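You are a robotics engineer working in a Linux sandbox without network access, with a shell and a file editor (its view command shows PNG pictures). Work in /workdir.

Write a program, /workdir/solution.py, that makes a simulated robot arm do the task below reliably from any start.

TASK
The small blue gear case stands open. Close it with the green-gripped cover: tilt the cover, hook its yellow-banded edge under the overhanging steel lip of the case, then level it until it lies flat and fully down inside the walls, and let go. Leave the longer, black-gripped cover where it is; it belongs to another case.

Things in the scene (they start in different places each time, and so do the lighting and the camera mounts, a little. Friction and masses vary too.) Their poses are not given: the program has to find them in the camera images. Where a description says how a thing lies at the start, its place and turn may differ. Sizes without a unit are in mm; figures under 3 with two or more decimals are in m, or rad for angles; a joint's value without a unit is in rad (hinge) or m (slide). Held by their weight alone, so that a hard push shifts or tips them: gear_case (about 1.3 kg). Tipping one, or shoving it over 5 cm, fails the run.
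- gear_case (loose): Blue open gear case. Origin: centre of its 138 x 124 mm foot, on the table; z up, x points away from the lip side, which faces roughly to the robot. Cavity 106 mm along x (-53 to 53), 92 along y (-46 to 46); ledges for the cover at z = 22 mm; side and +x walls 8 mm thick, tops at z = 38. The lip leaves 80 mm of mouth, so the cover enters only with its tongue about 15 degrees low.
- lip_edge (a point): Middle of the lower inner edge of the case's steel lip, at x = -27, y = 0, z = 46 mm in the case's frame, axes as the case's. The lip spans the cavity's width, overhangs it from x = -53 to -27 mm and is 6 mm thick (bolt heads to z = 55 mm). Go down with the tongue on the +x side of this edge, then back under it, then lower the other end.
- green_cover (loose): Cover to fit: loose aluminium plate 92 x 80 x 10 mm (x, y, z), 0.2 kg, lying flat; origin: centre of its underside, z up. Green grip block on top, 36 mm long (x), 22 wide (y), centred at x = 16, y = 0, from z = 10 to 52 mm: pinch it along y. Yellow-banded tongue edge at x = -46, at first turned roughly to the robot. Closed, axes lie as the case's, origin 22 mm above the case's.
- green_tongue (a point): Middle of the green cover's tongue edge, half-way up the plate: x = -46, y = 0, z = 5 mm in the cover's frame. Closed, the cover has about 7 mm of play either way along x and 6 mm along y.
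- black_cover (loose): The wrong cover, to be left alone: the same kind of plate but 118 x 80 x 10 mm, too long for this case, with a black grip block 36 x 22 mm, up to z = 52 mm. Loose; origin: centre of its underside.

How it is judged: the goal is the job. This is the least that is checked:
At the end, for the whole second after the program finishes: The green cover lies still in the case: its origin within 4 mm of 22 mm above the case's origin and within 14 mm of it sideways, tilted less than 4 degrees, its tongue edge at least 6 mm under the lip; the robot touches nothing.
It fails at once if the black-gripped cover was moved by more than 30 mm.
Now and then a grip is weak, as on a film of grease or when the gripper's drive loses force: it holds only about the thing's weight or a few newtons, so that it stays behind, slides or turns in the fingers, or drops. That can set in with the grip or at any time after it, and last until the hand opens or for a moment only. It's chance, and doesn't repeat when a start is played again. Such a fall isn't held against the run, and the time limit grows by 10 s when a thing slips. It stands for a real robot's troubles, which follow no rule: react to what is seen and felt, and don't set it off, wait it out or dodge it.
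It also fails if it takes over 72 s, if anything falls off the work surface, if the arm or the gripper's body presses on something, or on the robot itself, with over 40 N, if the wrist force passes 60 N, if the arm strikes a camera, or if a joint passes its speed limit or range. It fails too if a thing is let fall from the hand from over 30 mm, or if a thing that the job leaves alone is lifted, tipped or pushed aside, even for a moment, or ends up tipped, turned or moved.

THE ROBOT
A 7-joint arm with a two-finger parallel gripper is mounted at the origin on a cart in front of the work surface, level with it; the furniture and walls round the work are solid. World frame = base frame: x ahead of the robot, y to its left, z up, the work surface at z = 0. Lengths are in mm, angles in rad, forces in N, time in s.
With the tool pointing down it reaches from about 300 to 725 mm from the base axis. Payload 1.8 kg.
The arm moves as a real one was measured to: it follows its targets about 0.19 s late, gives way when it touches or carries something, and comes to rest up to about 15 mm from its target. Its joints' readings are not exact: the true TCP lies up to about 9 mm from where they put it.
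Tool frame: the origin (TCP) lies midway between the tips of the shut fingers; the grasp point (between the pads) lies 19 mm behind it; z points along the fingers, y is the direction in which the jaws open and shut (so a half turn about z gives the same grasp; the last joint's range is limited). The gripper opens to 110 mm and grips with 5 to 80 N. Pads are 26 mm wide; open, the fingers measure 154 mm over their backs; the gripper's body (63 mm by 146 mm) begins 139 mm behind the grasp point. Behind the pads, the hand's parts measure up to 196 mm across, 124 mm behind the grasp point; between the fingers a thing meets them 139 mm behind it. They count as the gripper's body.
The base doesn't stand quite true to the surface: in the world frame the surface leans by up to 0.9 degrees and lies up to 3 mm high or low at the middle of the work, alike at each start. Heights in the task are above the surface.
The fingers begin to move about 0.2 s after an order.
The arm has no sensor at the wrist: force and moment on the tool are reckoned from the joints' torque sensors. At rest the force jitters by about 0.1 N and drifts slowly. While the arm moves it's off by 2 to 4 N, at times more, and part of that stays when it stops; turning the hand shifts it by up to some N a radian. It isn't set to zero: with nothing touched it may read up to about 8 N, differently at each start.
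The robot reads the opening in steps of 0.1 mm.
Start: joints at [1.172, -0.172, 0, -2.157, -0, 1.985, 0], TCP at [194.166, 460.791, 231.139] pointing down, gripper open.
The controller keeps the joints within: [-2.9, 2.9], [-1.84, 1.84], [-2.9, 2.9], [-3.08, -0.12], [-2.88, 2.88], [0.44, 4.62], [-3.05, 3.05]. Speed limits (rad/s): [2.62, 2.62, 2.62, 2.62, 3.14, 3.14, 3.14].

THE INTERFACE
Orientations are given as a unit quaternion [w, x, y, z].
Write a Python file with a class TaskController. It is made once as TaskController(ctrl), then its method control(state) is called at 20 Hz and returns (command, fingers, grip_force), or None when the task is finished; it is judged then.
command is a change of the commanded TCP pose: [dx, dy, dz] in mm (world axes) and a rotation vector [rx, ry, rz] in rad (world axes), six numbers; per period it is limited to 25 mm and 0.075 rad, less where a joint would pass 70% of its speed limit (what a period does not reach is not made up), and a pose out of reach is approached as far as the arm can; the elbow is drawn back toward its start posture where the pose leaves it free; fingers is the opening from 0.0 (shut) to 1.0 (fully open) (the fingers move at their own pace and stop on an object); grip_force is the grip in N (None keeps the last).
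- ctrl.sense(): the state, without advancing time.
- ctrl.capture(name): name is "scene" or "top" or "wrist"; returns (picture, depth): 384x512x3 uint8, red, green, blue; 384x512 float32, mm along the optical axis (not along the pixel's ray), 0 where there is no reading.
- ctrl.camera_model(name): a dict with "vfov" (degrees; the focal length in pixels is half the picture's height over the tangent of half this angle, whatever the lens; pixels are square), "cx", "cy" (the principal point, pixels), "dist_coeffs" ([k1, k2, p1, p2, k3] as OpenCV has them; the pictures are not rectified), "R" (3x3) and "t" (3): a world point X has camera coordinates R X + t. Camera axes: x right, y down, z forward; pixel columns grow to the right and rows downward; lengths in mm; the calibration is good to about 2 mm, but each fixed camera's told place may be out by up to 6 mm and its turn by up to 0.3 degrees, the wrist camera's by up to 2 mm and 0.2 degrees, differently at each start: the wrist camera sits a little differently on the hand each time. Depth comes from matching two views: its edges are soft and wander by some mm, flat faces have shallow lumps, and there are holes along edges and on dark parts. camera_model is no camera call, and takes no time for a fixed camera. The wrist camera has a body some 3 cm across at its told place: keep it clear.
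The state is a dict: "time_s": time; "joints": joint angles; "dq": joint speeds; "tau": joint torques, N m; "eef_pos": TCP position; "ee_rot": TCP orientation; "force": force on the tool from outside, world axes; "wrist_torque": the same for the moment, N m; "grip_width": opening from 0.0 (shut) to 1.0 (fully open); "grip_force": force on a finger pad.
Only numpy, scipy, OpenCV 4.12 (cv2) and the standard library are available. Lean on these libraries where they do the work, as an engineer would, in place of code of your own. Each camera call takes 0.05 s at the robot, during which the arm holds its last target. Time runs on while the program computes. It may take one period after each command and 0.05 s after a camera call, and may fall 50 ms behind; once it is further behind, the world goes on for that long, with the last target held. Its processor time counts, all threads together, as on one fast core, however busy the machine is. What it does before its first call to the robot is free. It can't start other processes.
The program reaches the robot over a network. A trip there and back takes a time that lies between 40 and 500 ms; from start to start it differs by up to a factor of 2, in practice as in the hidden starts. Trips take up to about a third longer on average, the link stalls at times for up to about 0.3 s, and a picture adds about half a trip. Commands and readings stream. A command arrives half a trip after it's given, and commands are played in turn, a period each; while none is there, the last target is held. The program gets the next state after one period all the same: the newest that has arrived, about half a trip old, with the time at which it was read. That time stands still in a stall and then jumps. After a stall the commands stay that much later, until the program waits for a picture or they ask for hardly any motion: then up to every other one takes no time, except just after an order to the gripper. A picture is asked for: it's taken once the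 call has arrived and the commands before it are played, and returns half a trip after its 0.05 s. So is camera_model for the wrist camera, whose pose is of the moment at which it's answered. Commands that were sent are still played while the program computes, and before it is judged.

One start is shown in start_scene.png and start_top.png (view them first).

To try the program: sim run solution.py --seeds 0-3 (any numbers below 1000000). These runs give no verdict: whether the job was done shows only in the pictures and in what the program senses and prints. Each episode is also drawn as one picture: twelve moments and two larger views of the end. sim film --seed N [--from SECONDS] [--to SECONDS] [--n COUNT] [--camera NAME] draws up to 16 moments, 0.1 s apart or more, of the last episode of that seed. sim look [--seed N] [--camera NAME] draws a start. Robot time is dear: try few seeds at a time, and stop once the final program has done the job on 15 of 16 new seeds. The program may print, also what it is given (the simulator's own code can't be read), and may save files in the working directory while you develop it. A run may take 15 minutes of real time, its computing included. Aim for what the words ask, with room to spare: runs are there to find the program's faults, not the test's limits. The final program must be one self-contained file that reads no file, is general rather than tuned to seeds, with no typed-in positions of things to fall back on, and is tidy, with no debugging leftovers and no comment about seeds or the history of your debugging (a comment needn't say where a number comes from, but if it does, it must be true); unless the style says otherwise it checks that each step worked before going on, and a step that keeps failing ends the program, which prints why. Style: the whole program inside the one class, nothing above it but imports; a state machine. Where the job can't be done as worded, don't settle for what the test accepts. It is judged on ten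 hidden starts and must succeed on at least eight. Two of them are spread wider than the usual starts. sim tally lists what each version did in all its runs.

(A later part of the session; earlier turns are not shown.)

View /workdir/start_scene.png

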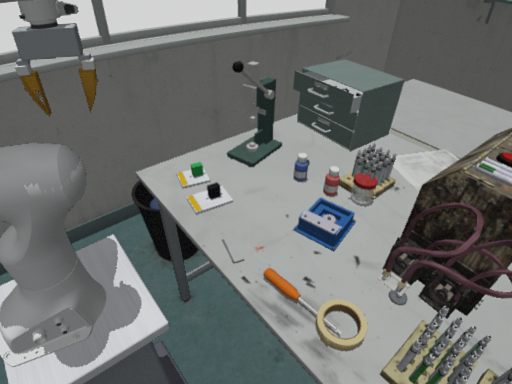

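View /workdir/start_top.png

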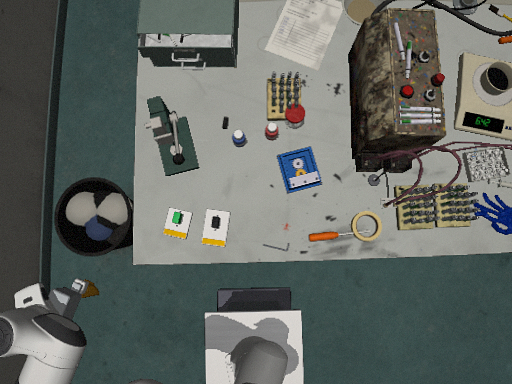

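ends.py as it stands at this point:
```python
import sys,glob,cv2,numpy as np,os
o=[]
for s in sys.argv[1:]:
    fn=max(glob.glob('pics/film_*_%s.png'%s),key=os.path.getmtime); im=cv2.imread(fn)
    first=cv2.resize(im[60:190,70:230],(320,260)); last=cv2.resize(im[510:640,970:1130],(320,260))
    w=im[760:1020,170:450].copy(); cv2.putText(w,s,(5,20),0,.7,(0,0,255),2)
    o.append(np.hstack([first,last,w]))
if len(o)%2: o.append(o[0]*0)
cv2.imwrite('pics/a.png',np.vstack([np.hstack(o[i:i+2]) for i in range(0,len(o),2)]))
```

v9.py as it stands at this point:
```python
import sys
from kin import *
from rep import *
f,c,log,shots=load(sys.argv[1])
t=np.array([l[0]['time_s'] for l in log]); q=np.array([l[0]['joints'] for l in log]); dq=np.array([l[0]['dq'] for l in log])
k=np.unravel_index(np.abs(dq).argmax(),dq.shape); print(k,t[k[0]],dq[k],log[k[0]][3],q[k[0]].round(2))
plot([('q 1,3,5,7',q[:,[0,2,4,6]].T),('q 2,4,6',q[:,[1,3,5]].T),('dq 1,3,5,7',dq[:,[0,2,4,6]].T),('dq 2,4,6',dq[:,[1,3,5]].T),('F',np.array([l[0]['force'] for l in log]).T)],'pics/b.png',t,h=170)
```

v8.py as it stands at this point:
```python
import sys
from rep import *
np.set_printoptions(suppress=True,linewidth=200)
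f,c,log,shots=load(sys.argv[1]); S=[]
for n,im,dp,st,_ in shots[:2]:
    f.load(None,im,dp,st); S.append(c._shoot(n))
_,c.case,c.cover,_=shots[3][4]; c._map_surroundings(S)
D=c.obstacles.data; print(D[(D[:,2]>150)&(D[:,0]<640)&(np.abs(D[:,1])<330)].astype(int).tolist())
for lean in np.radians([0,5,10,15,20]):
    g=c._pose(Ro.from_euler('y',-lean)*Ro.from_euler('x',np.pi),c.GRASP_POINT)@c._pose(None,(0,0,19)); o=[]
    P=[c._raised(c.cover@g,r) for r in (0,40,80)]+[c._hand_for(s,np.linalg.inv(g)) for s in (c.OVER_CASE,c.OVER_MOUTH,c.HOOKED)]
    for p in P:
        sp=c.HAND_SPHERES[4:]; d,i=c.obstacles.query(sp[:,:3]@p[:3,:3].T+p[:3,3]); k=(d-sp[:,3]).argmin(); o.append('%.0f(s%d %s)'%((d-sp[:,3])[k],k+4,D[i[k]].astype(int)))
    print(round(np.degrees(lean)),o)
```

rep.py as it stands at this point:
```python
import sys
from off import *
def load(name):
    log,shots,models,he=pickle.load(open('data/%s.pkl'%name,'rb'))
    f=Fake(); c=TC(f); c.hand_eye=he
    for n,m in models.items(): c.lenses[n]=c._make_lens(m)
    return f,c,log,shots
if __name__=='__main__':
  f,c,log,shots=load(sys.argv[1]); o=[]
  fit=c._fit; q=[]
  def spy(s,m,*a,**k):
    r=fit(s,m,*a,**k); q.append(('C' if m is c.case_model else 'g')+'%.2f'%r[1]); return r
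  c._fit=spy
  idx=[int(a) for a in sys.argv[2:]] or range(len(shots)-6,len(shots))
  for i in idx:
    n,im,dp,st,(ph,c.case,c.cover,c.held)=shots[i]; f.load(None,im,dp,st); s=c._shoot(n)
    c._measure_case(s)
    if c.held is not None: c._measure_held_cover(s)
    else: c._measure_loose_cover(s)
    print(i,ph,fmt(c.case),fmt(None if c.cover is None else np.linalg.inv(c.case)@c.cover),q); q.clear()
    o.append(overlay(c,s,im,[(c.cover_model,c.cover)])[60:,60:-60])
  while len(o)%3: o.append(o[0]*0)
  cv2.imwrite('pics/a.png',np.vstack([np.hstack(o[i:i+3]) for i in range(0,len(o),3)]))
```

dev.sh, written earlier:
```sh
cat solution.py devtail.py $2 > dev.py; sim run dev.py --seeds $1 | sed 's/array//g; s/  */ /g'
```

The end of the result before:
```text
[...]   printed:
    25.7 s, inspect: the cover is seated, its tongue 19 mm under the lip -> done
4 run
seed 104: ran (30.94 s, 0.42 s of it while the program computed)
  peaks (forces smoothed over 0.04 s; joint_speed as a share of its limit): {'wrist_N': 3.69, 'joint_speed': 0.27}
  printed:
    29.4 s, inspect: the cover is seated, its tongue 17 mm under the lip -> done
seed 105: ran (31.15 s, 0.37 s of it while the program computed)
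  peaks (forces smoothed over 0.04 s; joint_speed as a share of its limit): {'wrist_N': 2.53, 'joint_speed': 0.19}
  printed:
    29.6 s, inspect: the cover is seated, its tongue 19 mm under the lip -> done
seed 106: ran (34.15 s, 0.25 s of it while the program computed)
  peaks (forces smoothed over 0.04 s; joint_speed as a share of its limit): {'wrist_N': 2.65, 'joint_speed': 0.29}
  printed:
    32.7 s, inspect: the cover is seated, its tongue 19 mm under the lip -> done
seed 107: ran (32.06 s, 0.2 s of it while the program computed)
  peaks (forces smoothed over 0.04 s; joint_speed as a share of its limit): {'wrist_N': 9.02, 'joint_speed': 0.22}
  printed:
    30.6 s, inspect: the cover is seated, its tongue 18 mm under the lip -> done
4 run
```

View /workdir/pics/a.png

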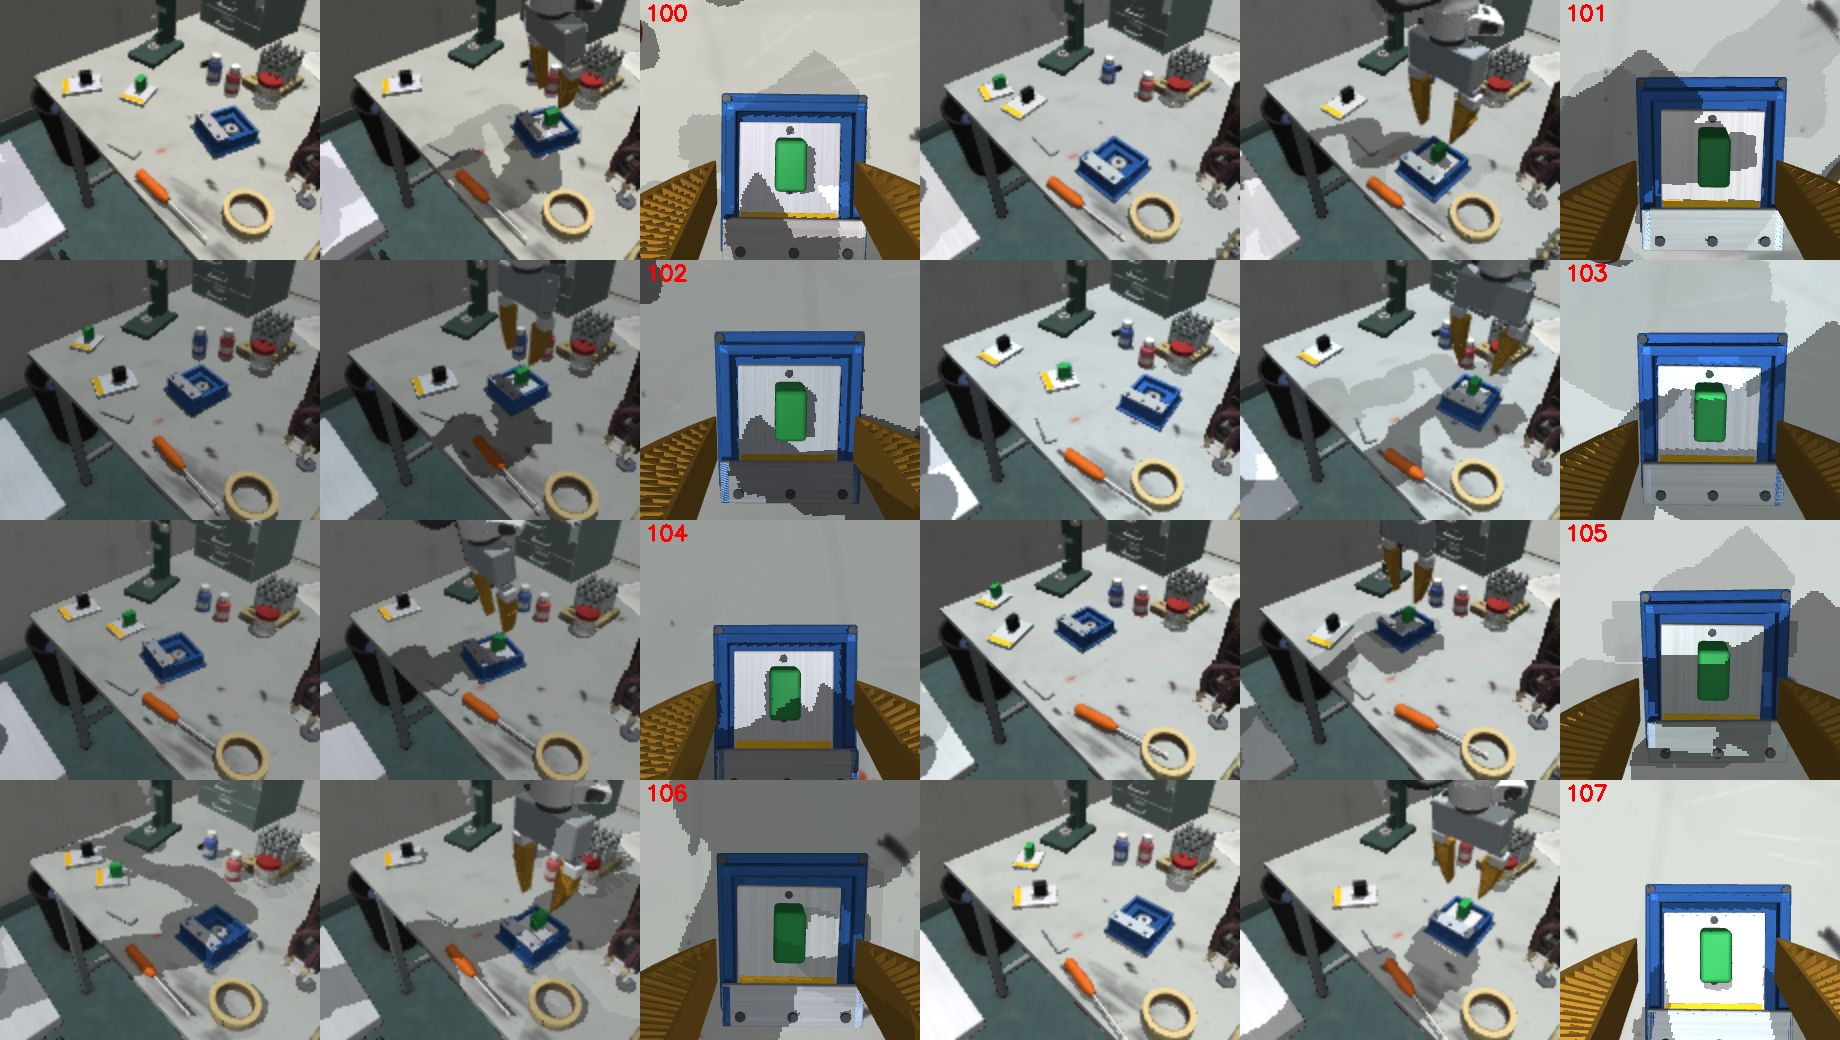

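```bash
cd /workdir; sim film --seed 107 --from 15 --to 28 --n 16 --camera wrist; sim film --seed 107 --from 2 --to 17 --n 16; ls -t pics | head -3
```

```text
picture: /workdir/pics/part_1_107.png
picture: /workdir/pics/part_2_107.png
part_2_107.png
part_1_107.png
a.png
```

View /workdir/pics/part_1_107.png

View /workdir/pics/part_2_107.png

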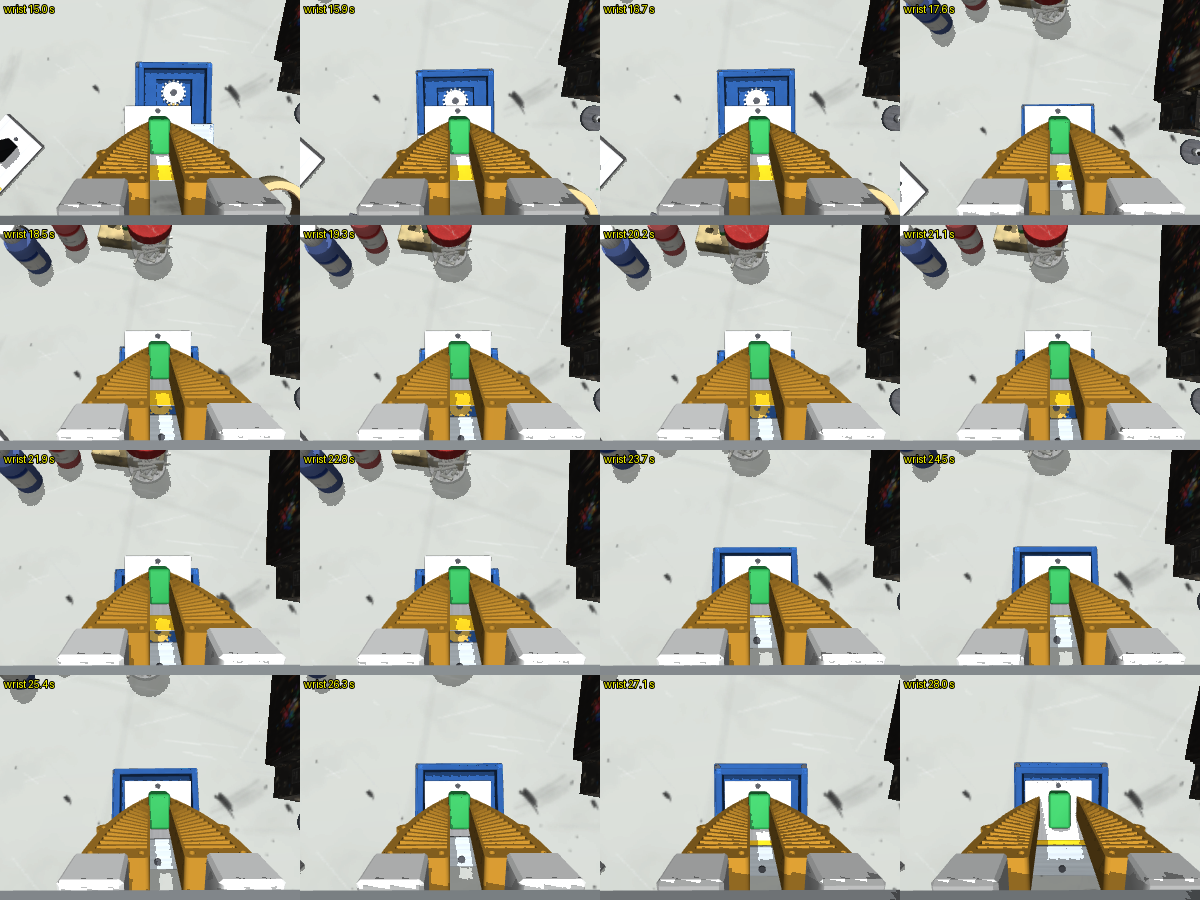

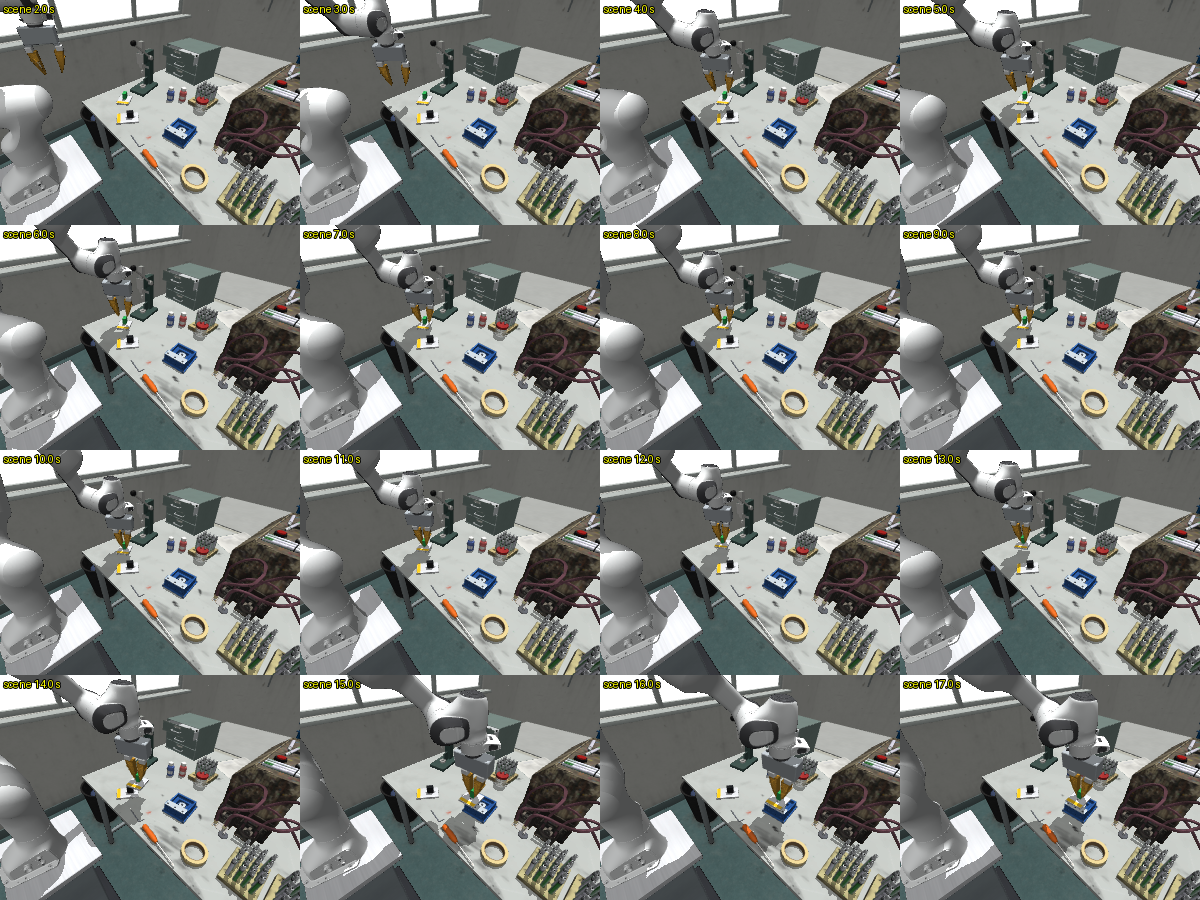

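```bash
cd /workdir; sim run solution.py --seeds 108-111 | grep -v drawn; sim run solution.py --seeds 112-115 | grep -v drawn; python3 ends.py $(seq 108 115); bash dev.sh 107 | cut -c1-200; python3 v9.py $(basename $(ls -t data/run_* | head -1) .pkl)
```

View /workdir/pics/a.png

View /workdir/pics/b.png

```text
seed 108: ran (30.69 s, 0.1 s of it while the program computed)
  peaks (forces smoothed over 0.04 s; joint_speed as a share of its limit): {'wrist_N': 4.13, 'joint_speed': 0.26}
  printed:
    29.2 s, inspect: the cover is seated, its tongue 21 mm under the lip -> done
seed 109: ran (28.76 s, 0.27 s of it while the program computed)
  peaks (forces smoothed over 0.04 s; joint_speed as a share of its limit): {'wrist_N': 3.14, 'joint_speed': 0.26}
  printed:
    27.3 s, inspect: the cover is seated, its tongue 19 mm under the lip -> done
seed 110: ran (33.22 s, 0.19 s of it while the program computed)
  peaks (forces smoothed over 0.04 s; joint_speed as a share of its limit): {'wrist_N': 3.11, 'joint_speed': 0.21}
  printed:
    31.8 s, inspect: the cover is seated, its tongue 20 mm under the lip -> done
seed 111: ran (29.27 s, 0.22 s of it while the program computed)
  peaks (forces smoothed over 0.04 s; joint_speed as a share of its limit): {'wrist_N': 2.71, 'joint_speed': 0.6}
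  printed:
    27.8 s, inspect: the cover is seated, its tongue 14 mm under the lip -> done
4 run
seed 112: ran (25.87 s, 0.24 s of it while the program computed)
  peaks (forces smoothed over 0.04 s; joint_speed as a share of its limit): {'wrist_N': 3.82, 'joint_speed': 0.27}
  printed:
    24.4 s, inspect: the cover is seated, its tongue 20 mm under the lip -> done
seed 113: ran (32.23 s, 0.16 s of it while the program computed)
  peaks (forces smoothed over 0.04 s; joint_speed as a share of its limit): {'wrist_N': 2.4, 'joint_speed': 0.29}
  printed:
    30.8 s, inspect: the cover is seated, its tongue 19 mm under the lip -> done
seed 114: ran (29.89 s, 0.33 s of it while the program computed)
  peaks (forces smoothed over 0.04 s; joint_speed as a share of its limit): {'wrist_N': 3.43, 'joint_speed': 0.21}
  printed:
    28.4 s, inspect: the cover is seated, its tongue 20 mm under the lip -> done
seed 115: ran (31.13 s, 0.38 s of it while the program computed)
  peaks (forces smoothed over 0.04 s; joint_speed as a share of its limit): {'wrist_N': 2.35, 'joint_speed': 0.29}
  printed:
    29.6 s, inspect: the cover is seated, its tongue 19 mm under the lip -> done
4 run
seed 107: ran (32.12 s, 0.2 s of it while the program computed)
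 peaks (forces smoothed over 0.04 s; joint_speed as a share of its limit): {'wrist_N': 9.12, 'joint_speed': 0.23}
 printed:
 trip 0.26 case [ 558.6 -209.8 -4.2] [0. 0. 7.7] cover [520.4 216. -3.3] [ 0. 0. 35.3]
 5.2 inspect loose True [526.2 222.7 8.3] [-0.4 -0.9 38.3] | rel [ 26.1 432.9 12.6] [-0.4 -0.9 30.5] g1.00
 10.3 grasp tongue [-13.9 410.3 11.9] [-0.5 -0.9 30.9] miss [ 0.4 -1.9 -0.3] [-0.5 -0.3 0.3] held (([-17.7, 0.9, 13.7]), -10.1) case [ 558.6 -209.8 -4.2] w19.9 g50 F [-2. -1. 2.] g0.97
 12.2 lift tongue [-19.7 412. 59.7] [ 0.4 0.4 31.5] miss [ 6.2 -2.9 13.3] [ 0.2 -1.4 -0.5] held (([-17.7, 0.2, 13.6]), -10.0) case [ 558.6 -209.8 -4.2] w19.8 g50 F [-3. 1. -7.] g0.96
 16.3 carry tongue [-76.7 -0.8 84.7] [-0.9 -0.7 0.6] miss [-4.9 -1.1 0.7] [ 0.2 0.8 -0.3] held (([-17.6, 0.8, 13.6]), -10.1) case [ 558.6 -209.8 -4.2] w19.8 g50 F [-3. 0. -1.] g0.99
 19.1 enter tongue [-8.8 2.5 52.1] [ 0.8 -17.4 0.1] miss [-1.5 -3.6 -0.9] [-0.3 0.1 -0.4] held (([-17.6, 0.4, 13.5]), -10.0) case [ 561. -208.5 5.6] w19.8 g50 F [-2. -1. -2.] C0.98 C0.00 C0.94 g0.97
 20.5 enter tongue [-7.2 -0.4 53.4] [ -0.2 -17.6 0.3] miss [-3.4 -0.6 -1.8] [-0.2 0.4 -0.2] held (([-17.6, 0.8, 13.5]), -10.0) case [ 560.8 -208.6 5.6] w19.8 g50 F [-3. -0. -1.] C0.00 C0.94 g0.98
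 22.5 enter tongue [-11.1 0.6 29.8] [ 0.6 -16.8 -0.2] miss [-2.1 -0.7 -1.2] [-0.2 0. -0.1] held (([-17.6, 0.4, 13.6]), -10.1) case [ 561.1 -208.1 5.5] w19.8 g50 F [-3. 1. -0.] C0.00 C0.96 g0.96
 24.2 hook tongue [-40.8 -2.4 26.4] [ -0.4 -14.4 0.3] miss [-6.3 1.1 -2.3] [ 0.1 0.8 -0.1] held (([-17.6, 0.6, 13.8]), -9.6) case [ 561.5 -208.2 5.5] w19.8 g50 F [-2. 0. -1.] C0.97 g0.94
 25.6 hook tongue [-46.7 -1.5 25.5] [ -0.1 -12.5 0.1] miss [-1.1 1.1 0.4] [0. 0.1 0. ] held (([-18.2, 0.6, 13.5]), -10.2) case [ 561.5 -208.1 5.4] w19.8 g50 F [-1. 1. -1.] C0.97 g0.94
 27.5 level tongue [-45.1 2.9 21.9] [ 0.7 -0.9 0.5] miss [-1.4 -2.8 -4.8] [-0.5 0.7 -0.7] held (([-17.8, 0.5, 13.7]), -10.0) case [ 561.7 -208.9 5.2] w19.8 g50 F [-3. 2. 1.] C0.97 g0.96
 30.6 inspect loose True [ 561.4 -207.9 27.3] [-0.9 -0.6 8.8] | rel [ 0.7 3.2 21.9] [-0.2 -0.4 0.1] C0.96 g0.97
 30.6 s, inspect: the cover is seated, its tongue 18 mm under the lip -> done
 file run_558_-209
seed 107 drawn, picture: /workdir/pics/film_35_107.png
1 run
(np.int64(424), np.int64(4)) 26.275 -0.7217066922139889 level [-0.43  0.16  0.05 -2.36  0.48  2.79 -0.95]
```

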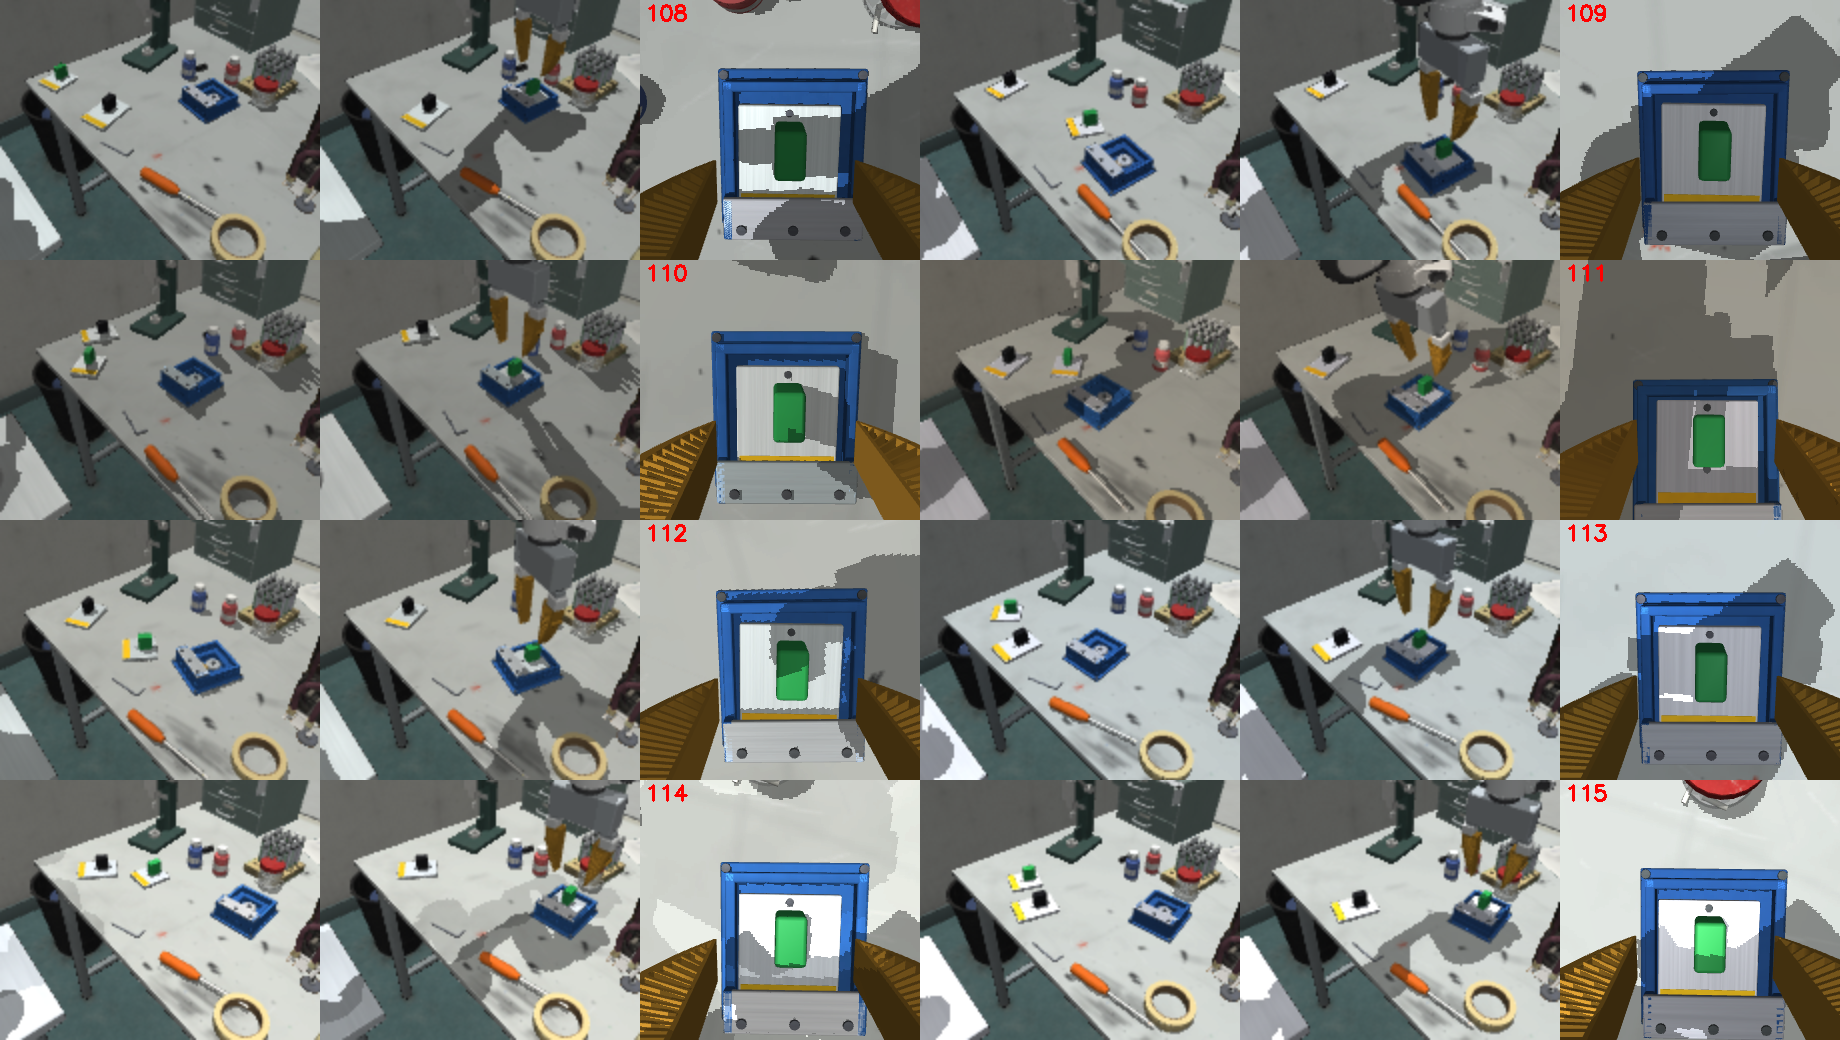

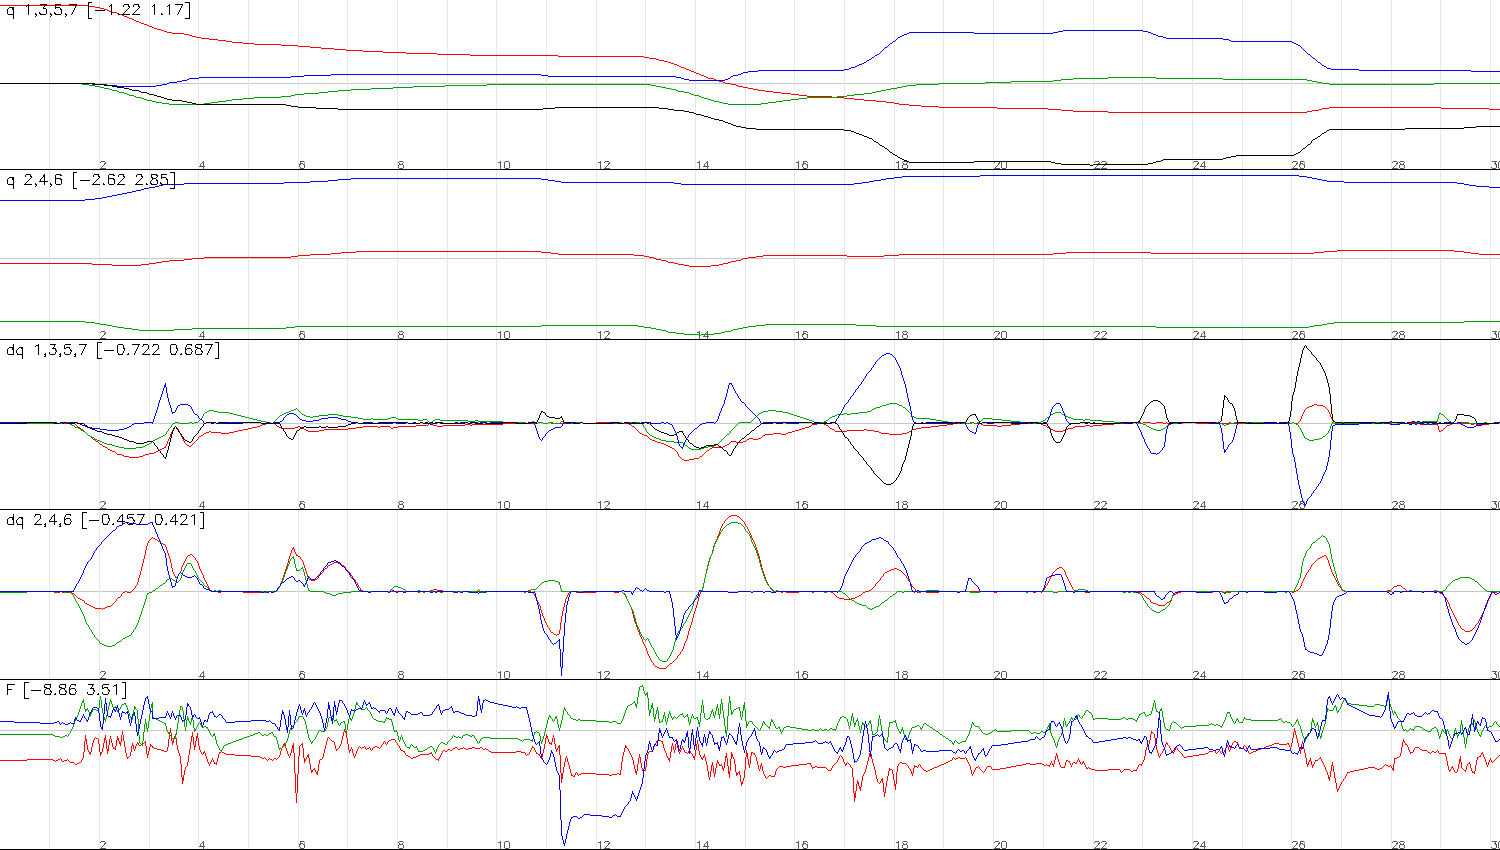

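```bash
cd /workdir; python3 v8.py run_558_-209 | cut -c1-600; cat > v10.py <<'E'
from rep import *
np.set_printoptions(suppress=True,linewidth=200)
f,c,log,shots=load('run_558_-209'); S=[]
c.state=[l[0] for l in log if l[0]['time_s']<12][-1]; T=c._tool(); print(fmt(T), c.hand_eye[:3,3])
for n,im,dp,st,_ in shots[:2]:
    f.load(None,im,dp,st); s=c._shoot(n); P=c._cloud(s)[s.depth>0]; P=P[(P[:,2]>200)&(P[:,0]>520)&(P[:,0]<720)&(np.abs(P[:,1]-200)<150)]
    L=(P-T[:3,3])@T[:3,:3]; k=np.argsort(np.linalg.norm(L-[40,0,-240],axis=1))[:400:12]; print(n,len(P)); print(np.c_[P[k],L[k]].round(0))
    cv2.imwrite('pics/%s.png'%n,cv2.resize(np.hstack([x[40:200,130:310] for x in (im[...,::-1],cv2.applyColorMap(np.clip(np.where(s.depth>0,c._cloud(s)[...,2],0)/400*255,0,255).astype(np.uint8),cv2.COLORMAP_TURBO))]),None,fx=4,fy=4,interpolation=0))
    if n=='scene': hand=c._cloud(s)[s.depth>0]
cv2.imwrite('pics/a.png',np.vstack([cv2.imread('pics/top.png'),cv2.imread('pics/scene.png')]))
E
python3 v10.py; sim film --seed 107 --from 11.5 --to 11.7 --n 1; sim film --seed 107 --from 11.5 --to 11.7 --n 1 --camera top
```

View /workdir/pics/a.png

```text
[[575, 165, 345], [575, 165, 355], [575, 175, 335], [575, 175, 355], [585, 155, 355], [585, 165, 345], [585, 165, 355], [585, 165, 365], [585, 175, 345], [585, 175, 355], [585, 175, 365], [585, 185, 355], [595, 165, 345], [595, 165, 355], [595, 175, 345], [595, 175, 355], [595, 185, 325], [595, 185, 335], [595, 185, 355], [605, 175, 325], [605, 175, 335], [605, 175, 345], [615, 185, 305], [615, 195, 335], [625, 175, 325], [625, 185, 285], [625, 185, 295], [625, 185, 325], [635, 175, 315], [635, 185, 285], [635, 185, 305], [635, 185, 315], [635, 195, 255], [635, 195, 305]]
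0 ['12(s11 [575 175 355])', '12(s10 [575 175 335])', '0(s8 [575 175 335])', '101(s6 [ 615 -385  205])', '85(s6 [ 625 -375  195])', '88(s6 [ 575 -375  125])']
5 ['18(s11 [575 175 355])', '16(s10 [575 175 335])', '4(s8 [575 175 335])', '106(s6 [ 615 -385  205])', '89(s6 [ 615 -375  175])', '86(s6 [ 525 -395  155])']
10 ['32(s11 [575 175 335])', '26(s10 [575 175 335])', '13(s8 [575 175 335])', '103(s6 [ 485 -405  195])', '92(s6 [ 615 -375  175])', '83(s6 [ 525 -395  155])']
15 ['50(s10 [575 175 335])', '40(s10 [575 175 335])', '25(s8 [575 175 335])', '98(s6 [ 475 -405  205])', '92(s6 [ 525 -395  155])', '82(s6 [ 525 -395  155])']
20 ['67(s10 [575 175 335])', '56(s10 [575 175 335])', '39(s8 [575 175 335])', '93(s6 [ 475 -405  205])', '88(s6 [ 525 -395  155])', '81(s6 [ 525 -395  155])']
[531.  234.4  71.5] [-179.7   -9.6   38.7] [  76.04677298   -9.4240755  -222.06071085]
top 522
[[ 588.  185.  327.   56.   72. -250.]
 [ 603.  184.  320.   66.   83. -241.]
 [ 588.  174.  356.   55.   81. -279.]
 [ 599.  174.  344.   61.   88. -266.]
 [ 593.  171.  357.   57.   86. -280.]
 [ 590.  166.  358.   51.   89. -283.]
 [ 631.  195.  255.   84.   93. -172.]
 [ 652.  191.  273.  101.  108. -188.]
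 [ 681.  240.  314.  160.   88. -220.]
 [ 669.  193.  265.  113.  118. -178.]
 [ 683.  246.  291.  161.   85. -196.]
 [ 686.  230.  323.  159.   99. -229.]
 [ 676.  241.  256.  146.   85. -163.]
 [ 674.  253.  253.  152.   74. -159.]
 [ 689.  227.  315.  157.  103. -221.]
 [ 688.  228.  299.  155.  102. -205.]
 [ 683.  240.  270.  154.   90. -176.]
 [ 675.  201.  255.  121.  115. -166.]
 [ 687.  238.  278.  157.   93. -184.]
 [ 678.  239.  250.  146.   87. -157.]
 [ 692.  227.  313.  160.  105. -219.]
 [ 685.  250.  267.  160.   83. -172.]
 [ 671.  237.  233.  137.   84. -142.]
 [ 678.  217.  247.  132.  105. -157.]
 [ 692.  228.  288.  156.  105. -193.]
 [ 695.  236.  323.  169.  100. -227.]
 [ 696.  234.  328.  170.  102. -232.]
 [ 695.  228.  288.  158.  107. -193.]
 [ 691.  227.  265.  151.  104. -171.]
 [ 687.  218.  255.  141.  110. -163.]
 [ 700.  245.  317.  178.   96. -220.]
 [ 687.  220.  248.  140.  108. -156.]
 [ 683.  207.  240.  128.  116. -150.]
 [ 697.  228.  265.  155.  108. -170.]]
scene 653
[[ 597.  208.  337.   79.   61. -256.]
 [ 587.  183.  357.   59.   74. -280.]
 [ 611.  196.  331.   81.   79. -250.]
 [ 578.  162.  355.   39.   84. -281.]
 [ 579.  163.  360.   41.   84. -286.]
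 [ 591.  163.  350.   49.   92. -274.]
 [ 622.  179.  325.   78.   99. -244.]
 [ 637.  181.  308.   88.  107. -225.]
 [ 646.  180.  301.   93.  114. -217.]
 [ 661.  198.  287.  114.  108. -200.]
 [ 670.  215.  281.  130.  102. -191.]
 [ 672.  193.  286.  119.  119. -198.]
 [ 672.  189.  281.  116.  123. -194.]
 [ 684.  234.  309.  157.   95. -215.]
 [ 670.  236.  249.  137.   85. -157.]
 [ 670.  241.  248.  141.   81. -155.]
 [ 677.  200.  272.  125.  117. -182.]
 [ 686.  224.  296.  151.  104. -203.]
 [ 682.  230.  269.  146.   97. -176.]
 [ 679.  197.  269.  124.  120. -180.]
 [ 677.  249.  253.  152.   79. -159.]
 [ 690.  246.  320.  172.   89. -223.]
 [ 674.  256.  246.  153.   72. -151.]
 [ 683.  232.  259.  147.   96. -166.]
 [ 673.  245.  237.  144.   79. -144.]
 [ 684.  227.  257.  144.  100. -165.]
 [ 684.  224.  258.  143.  103. -166.]
 [ 684.  194.  266.  125.  126. -177.]
 [ 672.  240.  229.  138.   83. -136.]
 [ 680.  264.  249.  163.   70. -153.]
 [ 695.  221.  286.  154.  112. -192.]
 [ 699.  224.  308.  162.  112. -213.]
 [ 674.  242.  224.  140.   82. -132.]
 [ 689.  200.  260.  132.  124. -170.]]
picture: /workdir/pics/part_3_107.png
picture: /workdir/pics/part_4_107.png
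```

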